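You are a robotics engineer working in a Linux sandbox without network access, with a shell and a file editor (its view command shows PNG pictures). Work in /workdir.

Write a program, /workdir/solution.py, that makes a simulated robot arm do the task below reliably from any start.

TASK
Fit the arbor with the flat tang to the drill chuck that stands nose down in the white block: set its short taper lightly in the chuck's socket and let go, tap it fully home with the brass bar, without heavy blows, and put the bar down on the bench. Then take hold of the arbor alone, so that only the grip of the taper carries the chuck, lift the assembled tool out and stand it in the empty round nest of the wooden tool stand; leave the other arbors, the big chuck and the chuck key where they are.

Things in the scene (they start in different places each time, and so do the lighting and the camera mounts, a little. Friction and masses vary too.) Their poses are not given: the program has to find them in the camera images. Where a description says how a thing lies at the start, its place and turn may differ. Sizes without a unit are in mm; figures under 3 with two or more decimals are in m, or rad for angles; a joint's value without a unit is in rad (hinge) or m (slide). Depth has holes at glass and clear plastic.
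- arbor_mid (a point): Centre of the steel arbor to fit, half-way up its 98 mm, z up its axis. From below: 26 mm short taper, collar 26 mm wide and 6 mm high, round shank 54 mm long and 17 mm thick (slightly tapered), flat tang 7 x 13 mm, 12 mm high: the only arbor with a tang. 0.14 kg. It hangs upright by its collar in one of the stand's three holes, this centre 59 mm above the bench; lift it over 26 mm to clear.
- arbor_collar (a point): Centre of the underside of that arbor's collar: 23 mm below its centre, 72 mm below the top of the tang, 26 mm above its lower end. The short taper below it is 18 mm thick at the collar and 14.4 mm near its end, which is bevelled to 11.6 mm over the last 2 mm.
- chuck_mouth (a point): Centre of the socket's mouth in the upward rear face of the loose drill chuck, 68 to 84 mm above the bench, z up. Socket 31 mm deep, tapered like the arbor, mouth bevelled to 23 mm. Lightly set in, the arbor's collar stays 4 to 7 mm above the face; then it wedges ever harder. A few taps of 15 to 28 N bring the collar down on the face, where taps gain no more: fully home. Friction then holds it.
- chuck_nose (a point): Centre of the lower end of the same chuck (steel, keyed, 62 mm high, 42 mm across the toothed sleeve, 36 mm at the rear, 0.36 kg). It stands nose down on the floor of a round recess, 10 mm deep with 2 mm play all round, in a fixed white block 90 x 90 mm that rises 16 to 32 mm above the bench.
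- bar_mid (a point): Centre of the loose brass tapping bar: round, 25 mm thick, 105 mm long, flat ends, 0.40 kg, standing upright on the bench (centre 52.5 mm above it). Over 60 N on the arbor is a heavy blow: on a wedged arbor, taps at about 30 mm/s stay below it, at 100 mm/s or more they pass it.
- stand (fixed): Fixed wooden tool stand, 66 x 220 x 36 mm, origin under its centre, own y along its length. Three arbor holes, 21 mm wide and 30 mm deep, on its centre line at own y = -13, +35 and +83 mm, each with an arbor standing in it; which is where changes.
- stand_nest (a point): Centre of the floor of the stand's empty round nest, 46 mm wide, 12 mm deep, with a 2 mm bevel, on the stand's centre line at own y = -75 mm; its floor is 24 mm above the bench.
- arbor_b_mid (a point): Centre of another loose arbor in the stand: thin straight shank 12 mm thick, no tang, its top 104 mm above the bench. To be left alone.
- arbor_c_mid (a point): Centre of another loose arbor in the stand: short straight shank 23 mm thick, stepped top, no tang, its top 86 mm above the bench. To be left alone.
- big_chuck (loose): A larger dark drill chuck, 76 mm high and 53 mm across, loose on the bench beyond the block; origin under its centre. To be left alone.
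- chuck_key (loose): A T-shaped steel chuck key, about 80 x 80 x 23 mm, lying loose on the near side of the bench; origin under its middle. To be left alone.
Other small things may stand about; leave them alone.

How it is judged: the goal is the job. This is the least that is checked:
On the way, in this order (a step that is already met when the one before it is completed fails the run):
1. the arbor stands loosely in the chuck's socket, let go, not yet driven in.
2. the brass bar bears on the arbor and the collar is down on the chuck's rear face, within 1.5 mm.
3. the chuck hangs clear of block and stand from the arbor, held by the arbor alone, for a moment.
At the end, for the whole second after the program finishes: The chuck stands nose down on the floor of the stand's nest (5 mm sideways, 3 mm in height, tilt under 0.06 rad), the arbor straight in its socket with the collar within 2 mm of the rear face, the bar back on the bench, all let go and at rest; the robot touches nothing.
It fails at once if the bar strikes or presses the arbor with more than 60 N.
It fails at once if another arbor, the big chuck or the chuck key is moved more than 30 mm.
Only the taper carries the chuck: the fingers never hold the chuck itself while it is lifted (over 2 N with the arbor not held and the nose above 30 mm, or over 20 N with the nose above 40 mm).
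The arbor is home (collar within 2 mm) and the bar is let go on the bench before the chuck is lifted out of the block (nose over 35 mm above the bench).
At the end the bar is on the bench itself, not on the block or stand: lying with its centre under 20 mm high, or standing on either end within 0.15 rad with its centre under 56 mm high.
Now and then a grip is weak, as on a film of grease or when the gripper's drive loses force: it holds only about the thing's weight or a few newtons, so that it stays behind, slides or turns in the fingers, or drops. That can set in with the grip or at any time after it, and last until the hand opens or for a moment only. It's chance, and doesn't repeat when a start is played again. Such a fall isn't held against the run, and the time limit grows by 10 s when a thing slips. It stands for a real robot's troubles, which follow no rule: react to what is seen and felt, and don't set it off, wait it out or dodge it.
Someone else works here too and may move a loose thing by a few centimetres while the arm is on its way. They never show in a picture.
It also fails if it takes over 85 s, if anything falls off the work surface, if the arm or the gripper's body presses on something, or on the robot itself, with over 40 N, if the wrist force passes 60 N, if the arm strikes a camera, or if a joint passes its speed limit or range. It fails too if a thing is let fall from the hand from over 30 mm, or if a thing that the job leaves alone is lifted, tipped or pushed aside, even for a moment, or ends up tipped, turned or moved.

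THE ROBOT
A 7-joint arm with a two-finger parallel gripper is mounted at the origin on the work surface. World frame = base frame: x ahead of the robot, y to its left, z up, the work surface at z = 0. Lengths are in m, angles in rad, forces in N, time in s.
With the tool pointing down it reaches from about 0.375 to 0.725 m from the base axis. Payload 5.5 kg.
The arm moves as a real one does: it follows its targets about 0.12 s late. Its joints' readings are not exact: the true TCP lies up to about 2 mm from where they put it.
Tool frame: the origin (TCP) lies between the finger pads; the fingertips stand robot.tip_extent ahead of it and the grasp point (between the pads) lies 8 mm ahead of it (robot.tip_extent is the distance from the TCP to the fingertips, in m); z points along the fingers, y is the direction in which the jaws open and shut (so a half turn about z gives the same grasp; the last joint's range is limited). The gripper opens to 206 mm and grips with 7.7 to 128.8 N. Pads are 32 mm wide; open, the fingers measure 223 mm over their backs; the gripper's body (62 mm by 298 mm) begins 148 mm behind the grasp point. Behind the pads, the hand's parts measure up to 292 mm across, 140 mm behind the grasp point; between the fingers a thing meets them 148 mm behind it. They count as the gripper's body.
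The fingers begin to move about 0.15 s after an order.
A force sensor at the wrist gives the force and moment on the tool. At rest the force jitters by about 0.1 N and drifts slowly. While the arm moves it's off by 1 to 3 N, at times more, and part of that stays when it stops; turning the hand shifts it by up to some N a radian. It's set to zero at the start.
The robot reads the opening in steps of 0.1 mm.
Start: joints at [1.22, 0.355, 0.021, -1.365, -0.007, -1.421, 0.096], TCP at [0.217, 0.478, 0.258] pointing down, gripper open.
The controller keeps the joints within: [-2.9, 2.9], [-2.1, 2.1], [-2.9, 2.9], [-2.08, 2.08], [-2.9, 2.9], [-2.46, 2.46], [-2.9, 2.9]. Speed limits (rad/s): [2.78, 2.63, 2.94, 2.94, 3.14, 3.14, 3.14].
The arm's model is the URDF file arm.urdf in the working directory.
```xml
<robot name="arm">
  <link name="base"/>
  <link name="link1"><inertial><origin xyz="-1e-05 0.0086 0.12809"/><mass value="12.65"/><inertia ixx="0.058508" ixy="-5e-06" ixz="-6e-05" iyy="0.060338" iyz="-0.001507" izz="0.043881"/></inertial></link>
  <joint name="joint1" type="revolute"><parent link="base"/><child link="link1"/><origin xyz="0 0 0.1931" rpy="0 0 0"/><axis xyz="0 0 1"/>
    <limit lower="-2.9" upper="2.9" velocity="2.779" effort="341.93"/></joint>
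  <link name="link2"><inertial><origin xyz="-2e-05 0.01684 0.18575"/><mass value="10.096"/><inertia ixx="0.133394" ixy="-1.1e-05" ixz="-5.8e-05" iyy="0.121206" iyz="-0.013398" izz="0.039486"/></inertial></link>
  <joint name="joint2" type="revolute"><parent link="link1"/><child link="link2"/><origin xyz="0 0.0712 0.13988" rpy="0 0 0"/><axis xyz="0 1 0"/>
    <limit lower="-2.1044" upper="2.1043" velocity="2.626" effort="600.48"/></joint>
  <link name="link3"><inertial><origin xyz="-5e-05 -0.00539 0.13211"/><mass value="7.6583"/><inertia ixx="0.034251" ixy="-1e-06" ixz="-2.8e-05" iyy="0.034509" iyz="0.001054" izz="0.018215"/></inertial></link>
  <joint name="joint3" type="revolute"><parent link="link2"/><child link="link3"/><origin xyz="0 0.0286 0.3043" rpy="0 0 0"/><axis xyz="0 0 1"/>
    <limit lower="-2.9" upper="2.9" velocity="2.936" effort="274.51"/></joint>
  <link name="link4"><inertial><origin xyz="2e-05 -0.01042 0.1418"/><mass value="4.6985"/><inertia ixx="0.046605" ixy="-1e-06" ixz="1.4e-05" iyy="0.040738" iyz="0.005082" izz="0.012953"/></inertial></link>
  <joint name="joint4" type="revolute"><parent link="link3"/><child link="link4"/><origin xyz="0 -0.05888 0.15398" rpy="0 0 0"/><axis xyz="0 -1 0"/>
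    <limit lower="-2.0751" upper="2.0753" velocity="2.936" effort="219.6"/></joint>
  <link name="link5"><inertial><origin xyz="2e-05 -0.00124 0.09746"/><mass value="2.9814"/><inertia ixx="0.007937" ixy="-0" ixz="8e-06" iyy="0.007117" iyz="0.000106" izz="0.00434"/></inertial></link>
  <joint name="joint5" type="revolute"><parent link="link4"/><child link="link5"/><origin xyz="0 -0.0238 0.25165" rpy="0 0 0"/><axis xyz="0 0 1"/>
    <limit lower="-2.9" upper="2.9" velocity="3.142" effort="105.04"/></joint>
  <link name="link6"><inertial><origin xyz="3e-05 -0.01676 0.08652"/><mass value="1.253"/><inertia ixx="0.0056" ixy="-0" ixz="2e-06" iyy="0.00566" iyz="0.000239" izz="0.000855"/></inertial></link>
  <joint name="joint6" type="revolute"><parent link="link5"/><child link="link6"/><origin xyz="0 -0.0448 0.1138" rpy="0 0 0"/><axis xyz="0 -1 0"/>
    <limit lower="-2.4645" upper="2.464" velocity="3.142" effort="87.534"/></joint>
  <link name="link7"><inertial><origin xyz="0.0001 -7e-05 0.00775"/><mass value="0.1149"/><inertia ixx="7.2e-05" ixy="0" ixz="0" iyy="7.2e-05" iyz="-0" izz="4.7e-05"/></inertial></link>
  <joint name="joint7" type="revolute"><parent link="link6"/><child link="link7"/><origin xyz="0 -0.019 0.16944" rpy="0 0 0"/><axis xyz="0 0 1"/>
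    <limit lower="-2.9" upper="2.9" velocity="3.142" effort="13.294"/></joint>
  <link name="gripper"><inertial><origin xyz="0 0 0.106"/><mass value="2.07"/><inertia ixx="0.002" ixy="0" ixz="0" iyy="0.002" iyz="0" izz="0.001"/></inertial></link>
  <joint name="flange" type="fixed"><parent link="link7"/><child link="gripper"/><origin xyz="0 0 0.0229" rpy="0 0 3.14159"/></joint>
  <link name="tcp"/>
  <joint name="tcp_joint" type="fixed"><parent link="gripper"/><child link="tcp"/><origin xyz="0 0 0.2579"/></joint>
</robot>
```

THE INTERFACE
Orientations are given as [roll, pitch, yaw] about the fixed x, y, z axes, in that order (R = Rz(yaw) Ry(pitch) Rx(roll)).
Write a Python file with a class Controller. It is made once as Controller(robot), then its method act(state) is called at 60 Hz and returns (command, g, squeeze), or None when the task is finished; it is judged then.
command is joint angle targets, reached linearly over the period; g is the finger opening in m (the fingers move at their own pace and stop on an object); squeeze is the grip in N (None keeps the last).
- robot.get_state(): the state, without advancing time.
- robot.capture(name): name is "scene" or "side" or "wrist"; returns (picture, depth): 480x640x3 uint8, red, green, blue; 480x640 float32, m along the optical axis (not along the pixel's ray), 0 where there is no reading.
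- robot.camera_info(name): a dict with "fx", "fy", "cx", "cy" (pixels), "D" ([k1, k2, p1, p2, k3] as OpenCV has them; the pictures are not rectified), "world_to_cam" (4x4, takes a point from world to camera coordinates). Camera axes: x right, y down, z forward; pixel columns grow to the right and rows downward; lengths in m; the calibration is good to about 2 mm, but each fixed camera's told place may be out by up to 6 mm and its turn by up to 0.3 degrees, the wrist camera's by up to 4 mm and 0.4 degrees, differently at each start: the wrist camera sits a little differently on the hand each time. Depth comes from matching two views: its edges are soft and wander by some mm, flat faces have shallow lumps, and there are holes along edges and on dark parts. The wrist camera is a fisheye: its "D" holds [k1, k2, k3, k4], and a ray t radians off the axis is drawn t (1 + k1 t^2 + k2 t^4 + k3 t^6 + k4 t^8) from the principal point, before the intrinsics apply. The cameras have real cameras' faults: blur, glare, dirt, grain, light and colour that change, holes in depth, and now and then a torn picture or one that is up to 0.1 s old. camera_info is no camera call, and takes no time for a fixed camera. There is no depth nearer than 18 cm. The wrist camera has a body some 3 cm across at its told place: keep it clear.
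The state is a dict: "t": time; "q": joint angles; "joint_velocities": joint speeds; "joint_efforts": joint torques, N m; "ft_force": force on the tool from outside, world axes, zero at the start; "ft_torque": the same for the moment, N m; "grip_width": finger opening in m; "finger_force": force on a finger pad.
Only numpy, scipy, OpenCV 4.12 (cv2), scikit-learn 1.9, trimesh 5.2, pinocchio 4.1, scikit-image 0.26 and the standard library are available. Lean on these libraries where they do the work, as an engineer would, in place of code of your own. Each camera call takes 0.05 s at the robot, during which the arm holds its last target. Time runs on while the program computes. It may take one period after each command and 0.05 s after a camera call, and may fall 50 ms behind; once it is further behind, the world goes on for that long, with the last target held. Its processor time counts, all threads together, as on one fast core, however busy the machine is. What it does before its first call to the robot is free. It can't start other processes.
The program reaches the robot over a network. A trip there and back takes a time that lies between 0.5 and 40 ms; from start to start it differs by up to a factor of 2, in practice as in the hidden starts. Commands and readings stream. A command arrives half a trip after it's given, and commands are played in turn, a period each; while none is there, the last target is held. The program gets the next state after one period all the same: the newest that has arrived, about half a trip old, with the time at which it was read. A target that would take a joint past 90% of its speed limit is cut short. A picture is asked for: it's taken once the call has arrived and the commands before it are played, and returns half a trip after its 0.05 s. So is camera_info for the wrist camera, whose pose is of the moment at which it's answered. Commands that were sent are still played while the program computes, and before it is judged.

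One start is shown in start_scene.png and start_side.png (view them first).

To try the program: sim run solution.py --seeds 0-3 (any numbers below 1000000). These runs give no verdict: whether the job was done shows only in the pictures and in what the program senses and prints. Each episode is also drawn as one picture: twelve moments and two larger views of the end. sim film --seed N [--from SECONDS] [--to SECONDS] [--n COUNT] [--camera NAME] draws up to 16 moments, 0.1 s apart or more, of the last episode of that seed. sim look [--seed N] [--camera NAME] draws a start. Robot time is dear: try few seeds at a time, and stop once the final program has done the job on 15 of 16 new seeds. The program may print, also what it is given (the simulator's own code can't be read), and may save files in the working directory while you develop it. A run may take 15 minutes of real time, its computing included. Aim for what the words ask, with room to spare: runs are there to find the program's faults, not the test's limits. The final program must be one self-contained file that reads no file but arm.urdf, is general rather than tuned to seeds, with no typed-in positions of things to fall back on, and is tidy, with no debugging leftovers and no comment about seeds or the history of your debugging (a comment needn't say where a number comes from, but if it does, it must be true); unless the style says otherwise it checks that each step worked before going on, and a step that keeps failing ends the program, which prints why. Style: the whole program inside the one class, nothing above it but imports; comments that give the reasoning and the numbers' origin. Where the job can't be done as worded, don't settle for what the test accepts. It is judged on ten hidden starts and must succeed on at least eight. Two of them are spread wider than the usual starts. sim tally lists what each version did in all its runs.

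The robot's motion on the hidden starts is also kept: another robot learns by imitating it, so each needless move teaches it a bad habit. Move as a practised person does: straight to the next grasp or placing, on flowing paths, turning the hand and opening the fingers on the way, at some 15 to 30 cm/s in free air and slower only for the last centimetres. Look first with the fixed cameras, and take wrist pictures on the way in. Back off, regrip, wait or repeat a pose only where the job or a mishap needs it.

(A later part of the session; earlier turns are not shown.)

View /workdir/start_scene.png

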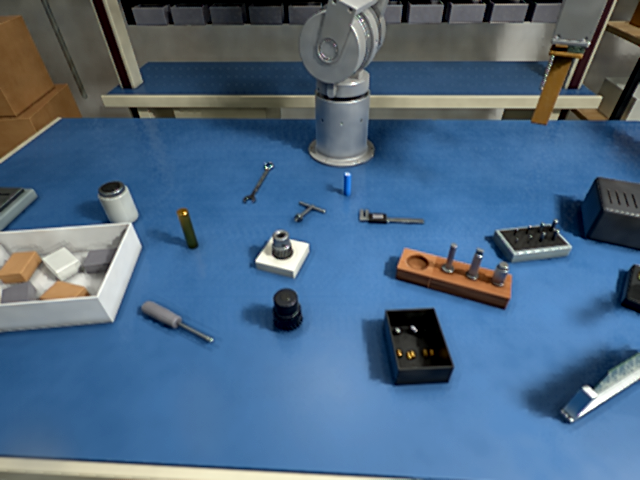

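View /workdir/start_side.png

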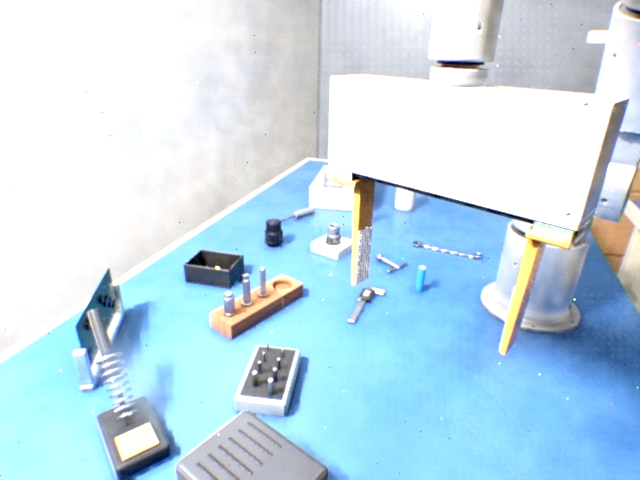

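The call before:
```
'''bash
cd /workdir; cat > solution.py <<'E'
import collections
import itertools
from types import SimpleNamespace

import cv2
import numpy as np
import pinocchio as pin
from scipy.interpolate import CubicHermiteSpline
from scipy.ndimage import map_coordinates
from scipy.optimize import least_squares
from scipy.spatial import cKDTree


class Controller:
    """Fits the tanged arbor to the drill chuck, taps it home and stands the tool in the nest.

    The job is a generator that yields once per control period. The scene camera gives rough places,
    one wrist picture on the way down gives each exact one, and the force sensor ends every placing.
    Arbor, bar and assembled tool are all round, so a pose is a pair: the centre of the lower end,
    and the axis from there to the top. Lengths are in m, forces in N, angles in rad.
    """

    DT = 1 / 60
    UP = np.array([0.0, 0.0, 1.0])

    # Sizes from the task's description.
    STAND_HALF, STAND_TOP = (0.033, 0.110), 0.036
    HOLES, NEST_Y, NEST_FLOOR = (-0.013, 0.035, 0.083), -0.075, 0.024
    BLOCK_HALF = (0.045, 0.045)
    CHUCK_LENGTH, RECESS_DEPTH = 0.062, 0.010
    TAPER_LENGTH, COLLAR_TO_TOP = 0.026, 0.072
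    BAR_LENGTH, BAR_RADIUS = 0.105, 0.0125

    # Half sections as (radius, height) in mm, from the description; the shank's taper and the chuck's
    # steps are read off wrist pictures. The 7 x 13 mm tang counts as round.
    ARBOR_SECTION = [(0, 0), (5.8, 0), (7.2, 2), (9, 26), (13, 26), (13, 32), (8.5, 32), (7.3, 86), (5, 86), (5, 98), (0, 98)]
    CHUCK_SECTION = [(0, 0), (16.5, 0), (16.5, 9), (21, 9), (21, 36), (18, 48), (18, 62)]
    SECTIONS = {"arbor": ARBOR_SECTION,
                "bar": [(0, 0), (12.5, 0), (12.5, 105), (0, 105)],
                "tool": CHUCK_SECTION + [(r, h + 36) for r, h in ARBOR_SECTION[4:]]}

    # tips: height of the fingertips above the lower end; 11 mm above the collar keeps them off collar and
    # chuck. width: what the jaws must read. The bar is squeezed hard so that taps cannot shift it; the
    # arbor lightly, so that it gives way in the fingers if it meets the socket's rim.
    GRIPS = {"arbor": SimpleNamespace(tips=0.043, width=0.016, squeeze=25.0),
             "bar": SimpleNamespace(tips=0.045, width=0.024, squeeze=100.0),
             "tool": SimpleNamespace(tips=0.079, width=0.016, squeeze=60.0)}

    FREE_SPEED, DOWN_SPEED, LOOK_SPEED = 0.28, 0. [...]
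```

        reached = np.linalg.norm(hand[:3, 3] - pos) < 0.002 and np.linalg.norm(hand[:3, :3] - rot) < 0.02
        # Elbow and wrist also keep away from straight (singular), and the wrist from folding on the forearm.
        roomy = np.all(np.abs(q) < self.q_limit - 0.04) and q[3] < -0.35 and -2.1 < q[5] < -0.3
        return q if reached and roomy else None

    def upright(self, pos, turn):
        """The hand's rotation at pos that holds upright a load which is turned in the fingers by turn."""
        tilt = pin.exp3(np.array([0.0, -turn, 0.0]))
        bearing = np.arctan2(pos[1], pos[0])
        if abs(turn) < 0.3:
            # Joint 7 is about bearing minus yaw, and ends at 2.9.
            return self.pointing_down(np.clip(self.yaw, bearing - 2.5, bearing + 2.5)) @ tilt
        # A hand that leans far has room only crosswise to the arm.
        rots = [self.pointing_down(bearing + side * (np.pi / 2 + more)) @ tilt for more in (0, 0.3, -0.3, 0.6, -0.6) for side in (1, -1)]
        for pair in zip(rots[::2], rots[1::2]):
            for rot in sorted(pair, key=self.angle_to):
                if all(self.solve(np.r_[pos[:2], z], rot) is not None for z in (pos[2], 0.28)):
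                    return rot
        raise self.Failure("the load cannot be held upright there")

    @staticmethod
    def pointing_down(yaw):
        c, s = np.cos(yaw), np.sin(yaw)
        return np.array([[c, s, 0.0], [s, -c, 0.0], [0.0, 0.0, -1.0]])

    def angle_to(self, rot):
        return np.linalg.norm(pin.log3(rot @ self.rot.T))

    @staticmethod
    def apart(points, centre):
        """Horizontal distance."""
        return np.hypot(points[..., 0] - centre[0], points[..., 1] - centre[1])

    @property
    def tcp(self):
        return self.forward(self.state["q"])[:3, 3]

    def remember(self, state):
        if state["t"] > self.history[-1]["t"]:
            self.history.append(state)

    def force(self, readings):
        return np.mean([state["ft_force"] for state in list(self.history)[-readings:]], axis=0)

    # ------------------------------------------------------------------ finding things

    def survey(self):
        """Rough places of everything from the scene camera; and the wrist camera's true place on the hand."""
        self.calibrate_wrist()
        for _ in range(4):
            view = self.look("scene")
            points = self.workspace(view)
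            found = {"stand": self.find_stand(view, points), "chuck": self.find_chuck(points), "bar": self.find_bar(points)}
            missing = [name for name, place in found.items() if place is None]
            if not missing:
                break
        else:
            raise self.Failure(f"cannot see the {' or the '.join(missing)}")
        self.stand, self.mouth, self.places["bar"] = found.values()
        self.refine_stand(view, span=0.008, turn=0.05)
        fits = [(*self.fit_flat(view, self.block_outline(turn), 0.008, self.mouth, 0.1), turn) for turn in np.arange(8) * np.pi / 16]
        change, _, turn = max(fits, key=lambda fit: fit[1])
        self.mouth, self.block_turn = self.mouth + np.r_[change[:2], 0.0], turn + change[2]
        self.hole = self.guess_hole(view, points)
        self.places["arbor"] = self.on_stand(self.hole, self.STAND_TOP - self.TAPER_LENGTH)
        # The jaws work across the row of arbors, and keep that heading all through, so that what is left
        # of the wrist camera's error is the same for every thing and cancels.
        start_yaw = np.arctan2(self.rot[1, 0], self.rot[0, 0])
        self.yaw = start_yaw + (self.stand[2] - start_yaw) % np.pi - np.pi / 2
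        self.first_view, self.obstacles = view, points[points[:, 2] > 0.008, :3]

    def workspace(self, view):
        """Points, with their warmth, within and a little beyond the arm's reach and lower than the hand."""
        points = self.cloud(view, (0.45, 0.0), 0.65, warmth=True)
        reach = self.apart(points, (0.0, 0.0))
        return points[(reach > 0.28) & (reach < 0.82) & (points[:, 0] > 0.15) & (points[:, 2] < 0.15)]

    def calibrate_wrist(self):
        """The camera's told place is out by millimetres. The open fingers' outline corrects it sideways, the
        bench corrects its height."""
        half, edges = self.state["grip_width"] / 2, []
        for side in (-1, 1):  # fingers 32 mm wide and (223 - 206) / 2 mm thick
            pad, back = side * half, side * (half + 0.0085)
            edges += [self.line((0.016, back, 0.012), (0.016, back, -0.09), 24),
                      self.line((0.014, pad, self.tip), (-0.014, pad, self.tip), 16),
                      self.line((-0.016, pad, 0.015), (-0.016, pad, -0.04), 16)]
        view = self.look("wrist")
        view.pose, view.free = self.mount, np.ones_like(view.free)
        shift, _ = self.fit(view, self.join(edges), np.eye(3), (0.007, 0.007, 0.009))
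        self.mount[:3, 3] += (-shift[0], -shift[1], view.bench_error)

    def find_stand(self, view, points):
        """Best match of the stand's rectangle with what is level at its height and wood-coloured: (x, y, turn)."""
        cell = 0.005
        x, y = np.meshgrid(np.arange(0.25, 0.85, cell), np.arange(-0.55, 0.55, cell), indexing="ij")
        u, v = self.pixels_of(view, np.stack([x, y, np.full_like(x, self.STAND_TOP)], -1))
        level = np.abs(self.unproject(view, u, v)[..., 2] - self.STAND_TOP) < 0.007
        evidence = (level * (0.4 + 0.6 * (self.warmth(view)[v, u] > 0.03))).astype(np.float32)
        kx, ky = np.mgrid[-26:27, -26:27] * cell
        best = (0.0,)
        for turn in np.radians(np.arange(-90, 90, 4)):
            outside = np.maximum(np.abs(kx * np.cos(turn) + ky * np.sin(turn)) - self.STAND_HALF[0],
                                 np.abs(ky * np.cos(turn) - kx * np.sin(turn)) - self.STAND_HALF[1])
            inner, border = outside < 0, (outside >= 0) & (outside < 0.012)
            score = cv2.filter2D(evidence, -1, (inner / inner.sum() - 0.5 * border / border.sum()).astype(np.float32))
            at = np.unravel_index(score.argmax(), score.shape)
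            best = max(best, (score[at], x[at], y[at], turn))
        if best[0] < 0.2:
            return None
        # The arbors stand in the half towards the stand's own +y.
        own = (points[points[:, 2] > 0.06, :3] - (*best[1:3], 0.0)) @ pin.exp3(best[3] * self.UP)
        along = own[(np.abs(own[:, 0]) < 0.02) & (np.abs(own[:, 1]) < self.STAND_HALF[1]), 1]
        return np.array([*best[1:3], best[3] + np.pi * (along.mean() < 0)]) if len(along) else None

    def on_stand(self, y, z):
        x0, y0, turn = self.stand
        return np.array([x0 - y * np.sin(turn), y0 + y * np.cos(turn), z])

    def refine_stand(self, view, span, turn):
        centre = self.on_stand(0.0, self.STAND_TOP)
        outline = self.join([self.rectangle(centre, self.STAND_HALF, self.stand[2]),
                             self.circle(self.on_stand(self.NEST_Y, self.STAND_TOP), 0.024, 16),
                             *(self.circle(self.on_stand(y, self.STAND_TOP + 0.005), 0.013, 16) for y in self.HOLES)])
        self.stand = self.stand + self.fit_flat(view, outline, span, centre, turn)[0]

    def guess_hole(self, view, points):
        """From afar the tang is too small to see; of the two tall arbors, the 17 mm thick one has it."""
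        def shank_match(y, radius):
            sight = self.on_stand(y, 0.0) - view.pose[:3, 3]
            side = np.cross(sight, self.UP) / np.linalg.norm(sight[:2])
            outline = self.join(self.line(self.on_stand(y, 0.048) + s * radius * side, self.on_stand(y, 0.094) + s * radius * side, 16)
                                for s in (-1, 1))
            return self.fit(view, outline, [side], [0.002], blur=0.6)[1]

        tall = sorted(self.HOLES, key=lambda y: points[self.apart(points, self.on_stand(y, 0.0)) < 0.02, 2].max(initial=0.0))[1:]
        return max(tall, key=lambda y: shank_match(y, 0.0085) - shank_match(y, 0.006))

    def spot_arbor(self, view):
        """From close by, the heights tell: the tang ends 108 mm above the bench, the other arbors 104 and 86 mm."""
        self.refine_stand(view, span=0.012, turn=0.04)
        tops = {y: self.top_at(view, self.on_stand(y, 0.0)) for y in self.HOLES}
        tall = [y for y in self.HOLES if tops[y] > 0.095]
        if len(tall) > 1:
            self.hole = max(tall, key=tops.get)
        elif tall and tops[tall[0]] < 0.106:  # only the thin one is in view: try the hole that is hidden
            self.hole = min(self.HOLES, key=tops.get)
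        elif tall:
            self.hole = tall[0]
        else:
            raise self.Mishap("no tall arbor stands in the stand")
        return self.on_stand(self.hole, self.STAND_TOP - self.TAPER_LENGTH)

    def spot_bar(self, view):
        end = self.find_bar(self.cloud(view, self.places["bar"], 0.11, warmth=True))
        if end is not None:
            rim = self.circle(end + self.BAR_LENGTH * self.UP, self.BAR_RADIUS, 48)
            return end + np.r_[self.fit_flat(view, rim, 0.004)[0], 0.0]
        end = self.find_bar(self.workspace(self.look("scene")))
        if end is None:
            raise self.Mishap("the bar no longer stands on the bench")
        return end

    def spot_tool(self, view):
        pose = self.fit_standing(view, "tool", self.places["tool"])
        if pose is None:
            raise self.Mishap("the tool does not stand in the block")
        gap = self.top_at(view, pose[0]) - self.mouth[2] - self.COLLAR_TO_TOP
        self.say(f"the tang's height puts the collar {1000 * gap:.1f} mm above the face")
        if gap > 0.0035:  # the 2 mm that are allowed, and the depth's error
            raise self.Failure("the arbor is not home, so the taper cannot be trusted with the chuck")
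        return np.r_[pose[0][:2], self.places["tool"][2]]

    def top_at(self, view, centre):
        heights = np.sort(self.cloud(view, centre, 0.014)[:, 2])
        return heights[-6:].mean() if len(heights) > 10 else 0.0

    def peaks(self, points, lowest, highest):
        """Tops of the separate things that end between two heights."""
        tall = points[points[:, 2] > lowest]
        while len(tall):
            top = tall[tall[:, 2].argmax()]
            near = self.apart(tall, top) < 0.035
            if top[2] < highest and near.sum() > 5:
                cap = tall[near & (tall[:, 2] > top[2] - 0.012)]
                yield np.r_[np.median(cap[:, :2], axis=0), np.percentile(cap[:, 2], 80)]
            tall = tall[~near]

    def find_chuck(self, points):
        """The mouth: a top 52 mm above a small level platform that has bare bench round it."""
        best, mouth = 0.25, None
        for top in self.peaks(points, 0.055, 0.095):
            away = self.apart(points, top)
            ring, around = points[(away > 0.028) & (away < 0.042), 2], points[(away > 0.07) & (away < 0.085), 2]
            if min(len(ring), len(around)) > 20:
                block = np.median(ring)
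                height = block + self.CHUCK_LENGTH - self.RECESS_DEPTH
                score = np.mean(np.abs(ring - block) < 0.004) * np.mean(around < 0.008)
                if 0.011 < block < 0.038 and abs(top[2] - height) < 0.01 and score > best:
                    best, mouth = score, np.r_[top[:2], height]
        return mouth

    def block_outline(self, turn):
        """The block's top and the foot of the chuck's dark sleeve on it; the arbor hides the mouth itself."""
        centre = self.mouth - (self.CHUCK_LENGTH - self.RECESS_DEPTH) * self.UP
        return self.join([self.rectangle(centre, self.BLOCK_HALF, turn), self.circle(centre, 0.0215, 24)])

    def refine_chuck(self, view):
        points = self.cloud(view, self.mouth, 0.042)
        ring = points[(self.apart(points, self.mouth) > 0.03) & (points[:, 2] < 0.04), 2]
        if len(ring) < 30:
            raise self.Failure("cannot see the block under the hand")
        self.mouth = np.r_[self.mouth[:2], np.median(ring) + self.CHUCK_LENGTH - self.RECESS_DEPTH]
        change, _ = self.fit_flat(view, self.block_outline(self.block_turn), 0.011, self.mouth, 0.06)
        self.mouth, self.block_turn = self.mouth + np.r_[change[:2], 0.0], self.block_turn + change[2]

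    def find_bar(self, points):
        """The lower end of a thin, brass-coloured thing of the bar's height that stands by itself."""
        best, end = 0.55, None
        for top in self.peaks(points, 0.085, 0.118):
            away = self.apart(points, top)
            body, ring = points[(away < 0.018) & (points[:, 2] > 0.05)], points[(away > 0.025) & (away < 0.045), 2]
            if len(body) and len(ring) > 20 and np.median(body[:, 3]) > 0.03 and np.mean(ring < 0.02) > best:
                best, end = np.mean(ring < 0.02), np.r_[top[:2], 0.0]
        return end

    def new_heaps(self, view, kind, centre, radius):
        """Clusters of points in space that the first picture showed empty, leaving out what was put there."""
        first = self.first_view
        v, u = np.indices(first.depth.shape)
        if view.name == "scene":  # the arm, and the soft fringe of its depth
            arm = (view.depth > 0) & (self.unproject(view, u, v)[..., 2] > 0.18)
            view.free = 1 - cv2.dilate(arm.astype(np.uint8), np.ones((11, 11)))
        # Widened by 2 pixels, about 6 mm, for the disagreement between the two cameras.
        ground = cv2.dilate(np.where(first.depth > 0, self.unproject(first, u, v)[..., 2], 0.0), np.ones((5, 5)))
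        points = self.cloud(view, centre, radius)
        u, v = self.pixels_of(first, points)
        new = (points[:, 2] > np.maximum(ground[v, u], 0.0) + 0.006) & (points[:, 2] < 0.17) & (self.apart(points, (0, 0)) > 0.25)
        for other in {"arbor": ["bar"], "bar": ["tool"], "tool": ["bar"]}[kind]:
            new &= self.off_surface(points, other, self.places[other], self.UP) > 0.012
        points = points[new]
        cells = ((points[:, :2] - centre[:2] + radius) / 0.007).astype(int)
        grid = np.zeros((int(2 * radius / 0.007) + 1,) * 2, np.uint8)
        grid[tuple(cells.T)] = 1
        labels = cv2.connectedComponents(grid)[1][tuple(cells.T)]
        return [points[labels == label] for label, count in enumerate(np.bincount(labels)) if count > 30]

    # ------------------------------------------------------------------ fitting round things to depth

    @staticmethod
    def distance_map(section):
        """Signed distance in m to a half section (positive outside), every 0.5 mm from 40 mm below its lower end."""
        corners = np.array([(2 * r, 2 * h + 80) for r, h in section], np.float32)
        whole = np.vstack([corners, corners[-2:0:-1] * np.float32((-1, 1))])
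        return np.array([[-cv2.pointPolygonTest(whole, (r, h), True) for r in range(120)] for h in range(440)]) / 2000

    def off_surface(self, points, kind, end, axis):
        height = (points - end) @ axis
        radius = np.linalg.norm(points - end - height[:, None] * axis, axis=1)
        return map_coordinates(self.distance_maps[kind], [2000 * height + 80, 2000 * radius], order=1, mode="nearest")

    def fit_shape(self, points, kind, pose_of, start, stiffness=0.02):
        """Robust fit of the parameters of pose_of, given in mm or centirad. A weak pull to the start holds
        what the picture does not show. Gives them, and which points lie on the surface found."""
        some = points[::len(points) // 300 + 1]
        def misfit(x):
            return np.r_[1000 * self.off_surface(some, kind, *pose_of(x)), stiffness * (x - start)]
        x = least_squares(misfit, start, loss="cauchy", diff_step=None, max_nfev=25, xtol=1e-3, ftol=1e-3).x
        return x, np.abs(self.off_surface(points, kind, *pose_of(x))) < 0.002

    def fit_freely(self, points, kind, end, axis):
        sideways = np.linalg.svd(axis[None])[2][1:]
        middle = end + axis * self.length(kind) / 2
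        def pose_of(x):
            tilted = axis + x[3:] @ sideways / 100
            tilted /= np.linalg.norm(tilted)
            return middle + x[:3] / 1000 - tilted * self.length(kind) / 2, tilted
        x, on = self.fit_shape(points, kind, pose_of, np.zeros(5))
        return pose_of(x), on

    def fit_standing(self, view, kind, end):
        """The pose of a thing that should stand at end, or None if it does not."""
        width = self.state["grip_width"]
        view.free = self.free_of_hand(view, width)
        points = self.cloud(view, end, 0.03)
        points = points[(points[:, 2] > end[2] + 0.028) & (self.off_surface(points, kind, end, self.UP) < 0.008)]
        if np.sum(points[:, 2] > end[2] + 0.6 * self.length(kind)) < 25:
            return None
        x, on = self.fit_shape(points, kind, lambda x: (end + x / 1000, self.UP), np.zeros(3))
        return (end + np.r_[x[:2] / 1000, 0.0], self.UP) if on.mean() > 0.5 and abs(x[2]) < 5 else None

    def fit_fallen(self, view, kind, centre):
        """The pose of the new thing near centre, if it has the right shape: tried upright and lying either way."""
        best, found = 0.0, None
        for heap in self.new_heaps(view, kind, centre, 0.13):
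            middle, length = np.median(heap, axis=0), self.length(kind)
            line = np.linalg.svd(heap - heap.mean(axis=0), full_matrices=False)[2][0]
            middle += line * np.mean(np.percentile((heap - middle) @ line, (2, 98))) - 0.008 * self.UP
            starts = [(middle - axis * (length / 2 + shift), axis) for axis in (line, -line) for shift in (-0.01, 0.0, 0.01)]
            top = heap[heap[:, 2] > heap[:, 2].max() - 0.008].mean(axis=0)
            for start in starts + [(top - length * self.UP, self.UP)]:
                (end, axis), on = self.fit_freely(heap, kind, *start)
                seen = np.ptp((heap[on] - end) @ axis) if on.any() else 0.0
                above_bench = min(end[2], end[2] + length * axis[2]) > -0.004
                if on.mean() > 0.55 and seen > 0.5 * length and above_bench and on.sum() > best:
                    best, found = on.sum(), (end, axis)
        if found and kind == "bar" and found[1][2] < 0:
            found = found[0] + found[1] * self.BAR_LENGTH, -found[1]
        return found

    def measure_load(self, view, trust=False):
        """Measures how the load lies in the fingers from the strip of it that shows between the pads.
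        Gives how far its lower end has shifted."""
        load = self.load
        in_hand = SimpleNamespace(name="wrist", depth=view.depth, pose=self.mount)
        middle = int(self.project(in_hand, np.zeros(3))[0])
        v, u = np.mgrid[100:300, middle - 8:middle + 9].reshape(2, -1)
        points = self.unproject(in_hand, u, v)[view.depth[v, u] > 0]
        points = points[np.abs(points[:, 1]) < 0.003]
        between_pads = (np.abs(points[:, 0]) < 0.03) & (points[:, 2] < self.tip + 0.005)
        # The parameters: the point of the axis that was gripped, and the turn about it.
        gripped = (self.tip * self.UP - load.end) @ self.axis_in_hand(load.turn)
        pivot = load.end + gripped * self.axis_in_hand(load.turn)
        def pose_of(x):
            axis = self.axis_in_hand(load.turn + x[2] / 100)
            return pivot + (x[0] / 1000, 0.0, x[1] / 1000) - gripped * axis, axis
        best = (0, None)
        for slide, turn in itertools.product((0.0, 15.0, 30.0, 45.0, -15.0), (0.0, 45.0, -45.0)):
            start = np.array([0.0, slide, turn])
            near = between_pads | (self.off_surface(points, load.kind, *pose_of(start)) < 0.008)
            if near.sum() < 30:
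                continue
            x, on = self.fit_shape(points[near], load.kind, pose_of, start)
            best = max(best, (on.sum(), x), key=lambda fit: fit[0])
            if on[between_pads[near]].sum() > max(0.8 * between_pads.sum(), 30):
                break
        if best[0] < 30:
            return 0.0
        x = best[1]
        # The height known from the grasp is better than the picture's, unless the load has plainly slid.
        if abs(x[1]) > 2.0 or abs(x[2]) > 6.0:
            self.say(f"the {load.kind} has slid {x[1]:.0f} mm and turned {x[2] / 100:.2f} rad in the fingers")
            load.slipped = True
        elif not trust:
            x[1] = 0.0
        end = pose_of(x)[0]
        shifted, load.end, load.turn = np.linalg.norm(end - load.end), end, load.turn + x[2] / 100
        return shifted

    # ------------------------------------------------------------------ fitting outlines to pictures
    # An outline is a pair of arrays: points on a thing's edges, and the edges' directions there.

    @staticmethod
    def circle(centre, radius, count):
        angle = np.linspace(0, 2 * np.pi, count, endpoint=False)
        cos, sin, zero = np.cos(angle), np.sin(angle), np.zeros(count)
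        return np.array(centre) + radius * np.c_[cos, sin, zero], np.c_[-sin, cos, zero]

    @staticmethod
    def line(start, end, count):
        along = np.subtract(end, start)
        return start + np.outer((np.arange(count) + 0.5) / count, along), np.tile(along / np.linalg.norm(along), (count, 1))

    def rectangle(self, centre, half, turn):
        corners = [centre + pin.exp3(turn * self.UP) @ (x * half[0], y * half[1], 0) for x, y in ((1, 1), (-1, 1), (-1, -1), (1, -1))]
        return self.join(self.line(a, b, int(np.linalg.norm(a - b) / 0.006) + 1) for a, b in zip(corners, corners[1:] + corners[:1]))

    @staticmethod
    def join(outlines):
        return tuple(np.vstack(part) for part in zip(*outlines))

    def fit(self, view, outline, motions, spans, blur=0.8):
        """How much of each motion, within its span, lays the outline best on colour edges; and the match, 0 to 1."""
        points, tangents = outline
        pixels = self.project(view, points)
        along = self.project(view, points + 1e-4 * tangents) - pixels
        tx, ty = (along / np.linalg.norm(along, axis=1, keepdims=True)).astype(np.float32).T[..., None]
        flow = np.array([(self.project(view, points + 1e-4 * motion) - pixels) / 1e-4 for motion in motions])
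        rate = np.abs(flow).max(axis=(1, 2))
        low, high = self.window(view, points, rate @ spans + 6)
        crop = np.s_[low[1]:high[1], low[0]:high[0]]
        # The root and the division by the mean make edges count alike in dim and in bright pictures.
        image = cv2.GaussianBlur(np.sqrt(view.picture[crop].astype(np.float32)), (0, 0), blur)
        scale = view.free[crop][..., None] * np.float32(1.4 / (image.mean() + 1e-3))
        gradients = [cv2.Sobel(image, cv2.CV_32F, dx, 1 - dx) * scale for dx in (1, 0)]
        best, reach = np.zeros(len(spans)), np.array(spans, float)
        for step in (1.4, 0.5, 0.15):  # pixels
            axes = [np.linspace(-r, r, 2 * int(np.ceil(r * k / step)) + 1) for r, k in zip(reach, rate)]
            trials = best + np.stack(np.meshgrid(*axes), -1).reshape(-1, len(spans))
            where = (pixels - low + np.tensordot(trials, flow, 1)).astype(np.float32)
            gx, gy = (cv2.remap(gradient, where, None, cv2.INTER_LINEAR) for gradient in gradients)
            across, lengthwise = (np.sqrt(np.einsum("tpc,tpc->tp", g, g)) for g in (gx * ty - gy * tx, gx * tx + gy * ty))
            edge = np.maximum(across - lengthwise, 0)
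            score = (edge / (edge + 1.0)).mean(axis=1)  # saturates, so that no glint outweighs the rest
            best, reach = trials[score.argmax()], 0.8 * step / rate
        return best, score.max()

    def fit_flat(self, view, outline, span, centre=None, turn=0.0):
        """Fits a shift along the bench and, if allowed, a turn about centre."""
        motions, spans = [np.eye(3)[0], np.eye(3)[1]], [span, span]
        if turn:
            motions.append(np.cross(self.UP, outline[0] - centre))
            spans.append(turn)
        return self.fit(view, outline, motions, spans)

    # ------------------------------------------------------------------ pictures

    def look(self, name):
        """A picture with its camera's pose, corrected so that the bench is level at z = 0."""
        picture, depth = self.robot.capture(name)
        self.state = self.robot.get_state()
        self.remember(self.state)
        view = SimpleNamespace(name=name, picture=picture, depth=depth, free=np.ones(depth.shape, np.uint8))
        if name == "scene":
            view.pose = np.linalg.inv(self.cameras[name]["world_to_cam"])
            self.level(view, view.pose[:3, 3].copy(), (0.55, 0.0), 0.4)
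            return view
        # The picture was taken 0.05 s before the state that follows it, but may be up to 0.1 s older still.
        # If the hand was on its way down, the bench then seems too low, and by how much tells the age.
        joints = CubicHermiteSpline(*([state[key] for state in self.history] for key in ("t", "q", "joint_velocities")))
        times = np.maximum(self.state["t"] - 0.05 - np.arange(0.0, 0.115, 0.005), self.history[0]["t"])
        hands = [self.forward(q) for q in joints(times)]
        self.place_wrist(view, hands[0])
        errors = np.abs([view.bench_error + hand[2, 3] - hands[0][2, 3] for hand in hands])
        if errors[0] > errors.min() + 0.0015:
            self.place_wrist(view, hands[errors.argmin()])
        return view

    def place_wrist(self, view, hand):
        view.hand, view.pose = hand, hand @ self.mount
        view.free = self.free_of_hand(view, self.state["grip_width"])
        self.level(view, hand[:3, 3], hand[:3, 3], 0.2)

    def level(self, view, pivot, centre, radius):
        points = self.cloud(view, centre, radius, stride=4)
        design = np.c_[points[:, :2] - pivot[:2], np.ones(len(points))]
        plane = np.zeros(3)
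        for tolerance in (0.025, 0.008, 0.004, 0.003):
            bench = np.abs(points[:, 2] - design @ plane) < tolerance
            if bench.sum() > 100:
                plane = np.linalg.lstsq(design[bench], points[bench, 2], rcond=None)[0]
        turn = pin.exp3(np.array([-plane[1], plane[0], 0.0]))
        view.pose[:3, :3] = turn @ view.pose[:3, :3]
        view.pose[:3, 3] = pivot + turn @ (view.pose[:3, 3] - pivot) - plane[2] * self.UP
        view.bench_error = plane[2]

    def free_of_hand(self, view, width):
        """Mask of the wrist picture's pixels that show neither the hand nor its load, with 2 to 3 mm to spare."""
        in_hand = SimpleNamespace(name="wrist", pose=self.mount)
        parts = [list(itertools.product((-0.018, 0.018), (s * (width / 2 - 0.002), s * (width / 2 + 0.011)), (-0.12, self.tip + 0.002)))
                 for s in (-1, 1)]
        if self.load:
            tilt = pin.exp3(np.array([0.0, self.load.turn, 0.0]))
            rings = [self.circle((0, 0, -h / 1000), r / 1000 + 0.003, 12)[0] for r, h in self.SECTIONS[self.load.kind]]
            parts.append(np.vstack(rings) @ tilt.T + self.load.end)
        free = np.ones(view.depth.shape, np.uint8)
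        for part in parts:
            cv2.fillConvexPoly(free, cv2.convexHull(np.round(self.project(in_hand, np.array(part))).astype(np.int32)), 0)
        free[295:] = 0  # the gripper's body fills the picture from about row 300 down
        return free

    def project(self, view, points):
        info = self.cameras[view.name]
        cam = (points - view.pose[:3, 3]) @ view.pose[:3, :3]
        x, y = (cam[..., i] / np.maximum(cam[..., 2], 1e-3) for i in (0, 1))
        r2, d = x * x + y * y + 1e-12, info["D"]
        if view.name == "wrist":
            t = np.arctan(np.sqrt(r2))
            scale = t * np.polyval([*d[::-1], 1], t * t) / np.sqrt(r2)
            x, y = x * scale, y * scale
        else:
            scale = np.polyval([d[4], d[1], d[0], 1], r2)
            x, y = x * scale + 2 * d[2] * x * y + d[3] * (r2 + 2 * x * x), y * scale + 2 * d[3] * x * y + d[2] * (r2 + 2 * y * y)
        return np.stack([x * info["fx"] + info["cx"], y * info["fy"] + info["cy"]], -1)

    def pixels_of(self, view, points):
        pixels = np.clip(np.round(self.project(view, points)), 0, np.array(view.depth.shape[::-1]) - 1).astype(int)
        return pixels[..., 0], pixels[..., 1]

    def unproject(self, view, u, v):
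        info = self.cameras[view.name]
        xy = np.stack([(u - info["cx"]) / info["fx"], (v - info["cy"]) / info["fy"]], -1)
        if view.name == "wrist":
            t = np.linspace(1e-6, 1.5, 300)
            drawn = t * np.polyval([*info["D"][::-1], 1], t * t)
            xy = xy * np.interp(np.linalg.norm(xy, axis=-1), drawn, np.tan(t) / drawn)[..., None]
        elif np.any(info["D"]) and xy.size:
            xy = cv2.undistortPoints(xy.reshape(-1, 1, 2), np.eye(3), np.asarray(info["D"])).reshape(xy.shape)
        cam = np.concatenate([xy, np.ones_like(xy[..., :1])], -1) * view.depth[v, u][..., None]
        return cam @ view.pose[:3, :3].T + view.pose[:3, 3]

    def window(self, view, points, margin):
        pixels, size = self.project(view, points), np.array(view.depth.shape[::-1])
        low = np.clip(pixels.min(axis=0) - margin, 0, size - 3).astype(int)
        return low, np.clip(pixels.max(axis=0) + margin, low + 3, size).astype(int)

    def cloud(self, view, centre, radius, stride=1, warmth=False):
        """The depth points within a radius of a vertical line."""
        low, high = self.window(view, np.vstack([self.circle((*centre[:2], z), radius, 16)[0] for z in (0.0, 0.17)]), 2)
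        v, u = np.mgrid[low[1]:high[1]:stride, low[0]:high[0]:stride].reshape(2, -1)
        valid = (view.depth[v, u] > 0) & (view.free[v, u] > 0)
        u, v = u[valid], v[valid]
        points = self.unproject(view, u, v)
        if warmth:
            points = np.c_[points, self.warmth(view)[v, u]]
        return points[self.apart(points, centre) < radius]

    @staticmethod
    def warmth(view):
        """Red over blue: positive for wood and brass, about zero for steel, negative for the bench."""
        rgb = cv2.blur(view.picture, (3, 3)).astype(np.float32)
        return (rgb[..., 0] - rgb[..., 2]) / (rgb[..., 0] + rgb[..., 2] + 20)
E
cat > dev/off.py <<'E'
import sys; sys.path[:0]=['.','dev']
from util import *
from plot import read
import solution, time, collections
from types import SimpleNamespace
np.set_printoptions(precision=4,suppress=True,linewidth=200,legacy='1.25')
class R:
    tip_extent=0.019
    def __init__(s,d): s.d=d; s.st=d['st0']; s.queue=[]
    def get_state(s): return s.st
    def camera_info(s,n): return s.d['info'][n]
    def capture(s,n):
        p=next(p for p in s.queue if p['n']==n); s.st=p['b']; return p['im'],p['de']
_c={}
_dm=solution.Controller.distance_map
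solution.Controller.distance_map=staticmethod(lambda s:_c[str(s)] if str(s) in _c else _c.setdefault(str(s),_dm(s)))
def load(k):
    d=read(k); c=solution.Controller(R(d)); c.robot.queue=d['pics']; return c,d
def view(c,d,p):
    S=[s for s in d['st'] if s['t']<p['b']['t']-0.04][-25:]
    c.history=collections.deque([d['st0']],maxlen=30)
    for s in S: c.remember(s)
    c.robot.queue=[p]; return c.look(p['n'])
def draw(c,v,pts,h=60,size=480,centre=None,txt=''):
    u=c.project(v,pts); m=u.mean(0) if centre is None else c.project(v,np.asarray(centre)); m=np.clip(m.astype(int),h,[640-h,480-h]); k=size/(2*h)
    im=v.picture[...,::-1].copy(); im[v.free==0]=im[v.free==0]*0.8
    im=im[m[1]-h:m[1]+h,m[0]-h:m[0]+h]; im=np.clip(im*(120/im.mean()),0,255).astype('uint8')
    im=cv2.resize(im,(size,size),interpolation=cv2.INTER_CUBIC)
    for x in u: cv2.circle(im,tuple(((x-m+h+.5)*k).astype(int)),1,(0,255,0),-1)
    cv2.putText(im,txt,(5,18),0,.55,(0,255,255))
    return im
def sheet(ims,n=4,f='pics/t.png'):
    while len(ims)%n: ims.append(ims[0]*0)
    cv2.imwrite(f,np.vstack([np.hstack(ims[i:i+n]) for i in range(0,len(ims),n)]))
E
cat > dev/a.py <<'E'
from off import *
ims=[]
for k in ['d5b5','c922','d7ce','a7fe']:
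    c,d=load(k); m0=c.mount.copy(); t=time.process_time(); c.survey(); print(k,'survey',time.process_time()-t,c.stand,c.mouth,c.hole,c.places,c.yaw,(c.mount-m0)[:3,3])
    W=[p for p in d['pics'] if p['n']=='wrist' and not 3.5<p['b']['t']<5]
    v=view(c,d,W[0]); v.pose=c.mount
    for sg in (-1,1): ims.append(draw(c,v,c.join([c.line((0.016,sg*.1113,0.012),(0.016,sg*.1113,-0.09),24),c.line((0.014,sg*.1028,.019),(-0.014,sg*.1028,.019),16),c.line((-0.016,sg*.1028,.015),(-0.016,sg*.1028,-0.04),16)])[0],35,txt=k))
    def T(name,f):
        t=time.process_time(); r=f(); print('  ',name,r,f'{(time.process_time()-t)*1e3:.0f}ms'); return r
    v=view(c,d,W[1]); T('arbor',lambda:(c.spot_arbor(v),c.stand,v.bench_error)); T('stand fit',lambda:c.fit_standing(v,'arbor',c.on_stand(c.hole,0.01)))
    def hold(kind,z): c.load=SimpleNamespace(kind=kind,end=np.array([0,0,z]),turn=0.,slipped=False)
    hold('arbor',0.0615); t=time.process_time(); v=view(c,d,W[2]); print('   look',time.process_time()-t); T('load',lambda:(c.measure_load(v,True),c.load.end,c.load.turn)); T('chuck',lambda:(c.refine_chuck(v),c.mouth,v.bench_error))
    ims.append(draw(c,v,c.block_outline(c.block_turn)[0],60))
    c.load=None; v=view(c,d,W[3]); b=T('bar',lambda:c.spot_bar(v)); T('bar fit',lambda:(c.fit_standing(v,'bar',b),v.bench_error))
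    hold('bar',0.0743); v=view(c,d,W[4]); T('load',lambda:(c.measure_load(v,True),c.load.end,c.load.turn))
    c.load=None; c.places['tool']=c.mouth-[0,0,.062]; v=view(c,d,W[5]); T('tool',lambda:(c.fit_standing(v,'tool',c.places['tool']),c.top_at(v,c.mouth)-c.mouth[2]))
    hold('tool',0.0975); v=view(c,d,W[6]); T('load',lambda:(c.measure_load(v,True),c.load.end,c.load.turn)); n0=c.nest_floor(None); n=T('nest',lambda:c.nest_floor(v)); print('   ',n-n0,v.bench_error)
    ims.append(draw(c,v,c.rectangle(c.on_stand(0,.036),c.STAND_HALF,c.stand[2])[0],90))
    c.load=None; v=view(c,d,W[7]); T('final',lambda:c.fit_standing(v,'tool',n))
sheet(ims)
E
export OMP_NUM_THREADS=1; python3 dev/a.py
```

```text
d5b5 survey 0.21671050999999997 [0.5723 0.1755 0.3073] [ 0.5036 -0.1385  0.0788] -0.013 {'bar': array([ 0.4987, -0.3184,  0.    ]), 'arbor': array([0.5763, 0.1631, 0.01  ])} 1.8780989285327236 [0.0009 0.0024 0.0049]
   arbor (array([0.5716, 0.1639, 0.01  ]), array([0.5676, 0.1762, 0.3154]), -3.1573814584774956e-05) 19ms
   stand fit (array([0.5718, 0.1637, 0.01  ]), array([0., 0., 1.])) 4ms
   look 0.002789649999999977
   load (0.0009774735632910698, array([0.0003, 0.    , 0.0624]), -0.001152145322512906) 3ms
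   chuck (None, array([ 0.5001, -0.1369,  0.0797]), -0.0002884527336180205) 8ms
   bar [ 0.4898 -0.3191  0.    ] 6ms
   bar fit ((array([ 0.4911, -0.3202,  0.    ]), array([0., 0., 1.])), -0.0002587354308769313) 4ms
   load (0.0022303152843300474, array([-0.0018,  0.    ,  0.0756]), -0.008431237141995427) 3ms
   tool ((array([ 0.4995, -0.1377,  0.0177]), array([0., 0., 1.])), 0.071853712340907) 3ms
   load (0.0014371944133629003, array([-0.001 ,  0.    ,  0.0986]), -0.00562842869205433) 3ms
   nest [0.5907 0.1048 0.024 ] 6ms
    [-0.0001 -0.0001  0.    ] 3.86281944529022e-05
   final (array([0.5907, 0.1045, 0.024 ]), array([0., 0., 1.])) 3ms
c922 survey 0.20445159999999984 [ 0.5103  0.1788 -0.1563] [ 0.532  -0.1001  0.068 ] 0.035 {'bar': array([ 0.5277, -0.3223,  0.    ]), 'arbor': array([0.5157, 0.2133, 0.01  ])} 1.4144700131710168 [-0.0042 -0.0008 -0.0031]
   arbor (array([0.5136, 0.2113, 0.01  ]), array([ 0.5083,  0.1768, -0.1531]), 0.0006712438345199031) 16ms
   stand fit (array([0.5135, 0.2123, 0.01  ]), array([0., 0., 1.])) 3ms
   look 0.0025150100000002062
  6.1 s  the arbor has slid -1 mm and turned 0.09 rad in the fingers
   load (0.003673866263982685, array([0.0035, 0.    , 0.0602]), 0.0918002421652158) 3ms
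   chuck (None, array([ 0.5278, -0.0999,  0.0688]), 0.0007503066187638554) 8ms
   bar [ 0.5188 -0.325   0.    ] 6ms
   bar fit ((array([ 0.519 , -0.3248,  0.    ]), array([0., 0., 1.])), -1.5097265260122955e-05) 3ms
 12.6 s  the bar has slid -2 mm and turned -0.02 rad in the fingers
   load (0.002557938548584368, array([-0.0013,  0.    ,  0.0721]), -0.022843454796854706) 3ms
   tool (None, 0.001965498649646666) 1ms
 35.5 s  the tool has slid -31 mm and turned -0.02 rad in the fingers
   load (0.03165795215603348, array([0.0038, 0.    , 0.0661]), -0.015989162499979236) 67ms
   nest [0.4972 0.1031 0.024 ] 7ms
    [0.0003 0.0004 0.    ] 0.0006616398863824914
   final None 1ms
d7ce survey 0.2009999200000001 [ 0.441   0.1182 -0.0755] [ 0.5005 -0.0842  0.0743] 0.035 {'bar': array([ 0.562 , -0.2176,  0.    ]), 'arbor': array([0.4436, 0.1531, 0.01  ])} 1.4953002470378016 [-0.0003 -0.0012  0.0041]
   arbor (array([0.4456, 0.1504, 0.01  ]), array([ 0.443 ,  0.1155, -0.0755]), 6.74520187510344e-05) 15ms
   stand fit (array([0.4457, 0.1504, 0.01  ]), array([0., 0., 1.])) 7ms
   look 0.002524140000000008
   load (0.001984336493280027, array([-0.0016,  0.    ,  0.0603]), -0.018349581377312754) 3ms
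   chuck (None, array([ 0.4985, -0.084 ,  0.075 ]), 0.00013019615144567744) 7ms
   bar [ 0.5589 -0.221   0.    ] 5ms
   bar fit ((array([ 0.5594, -0.2215,  0.    ]), array([0., 0., 1.])), 0.00025545503860920494) 3ms
   load (0.0007650791248311959, array([-0.    ,  0.    ,  0.0735]), -0.0057603156566629395) 2ms
   tool ((array([ 0.4998, -0.0862,  0.013 ]), array([0., 0., 1.])), 0.0745979616660359) 3ms
 25.6 s  the tool has slid -3 mm and turned -0.01 rad in the fingers
   load (0.002947285746025473, array([-0.0009,  0.    ,  0.0947]), -0.011788978942139403) 3ms
   nest [0.4352 0.0417 0.024 ] 6ms
    [-0.0021  0.001   0.    ] 0.00010018675214865501
   final (array([0.4362, 0.0408, 0.024 ]), array([0., 0., 1.])) 3ms
a7fe survey 0.20045413 [ 0.5888  0.2911 -0.1906] [ 0.54   -0.0695  0.0715] 0.083 {'bar': array([ 0.4952, -0.2708,  0.    ]), 'arbor': array([0.6045, 0.3726, 0.01  ])} 1.3801645495130987 [-0.0006  0.0003  0.0048]
   arbor (array([0.6046, 0.3691, 0.01  ]), array([ 0.5877,  0.2879, -0.206 ]), -0.000839527609281959) 17ms
   stand fit (array([0.6047, 0.3674, 0.01  ]), array([0., 0., 1.])) 4ms
   look 0.003206159999999958
   load (0.0020397181935820036, array([0.0017, 0.    , 0.0626]), 0.017696294904596323) 3ms
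   chuck (None, array([ 0.5421, -0.0719,  0.0713]), -0.0001838819847004329) 8ms
   bar [ 0.4902 -0.2752  0.    ] 6ms
   bar fit ((array([ 0.4894, -0.2769,  0.    ]), array([0., 0., 1.])), -0.00021178314745531876) 4ms
   load (0.0025179272505188558, array([-0.0024,  0.    ,  0.075 ]), -0.012589914914517941) 3ms
   tool ((array([ 0.5412, -0.0738,  0.0093]), array([0., 0., 1.])), 0.07290054861951546) 4ms
   load (0.0016394464715816172, array([-0.0015,  0.    ,  0.0969]), -0.015522948621446148) 3ms
   nest [0.5745 0.2132 0.024 ] 6ms
    [ 0.0022 -0.0013  0.    ] -5.29025392161878e-05
   final None 1ms
```

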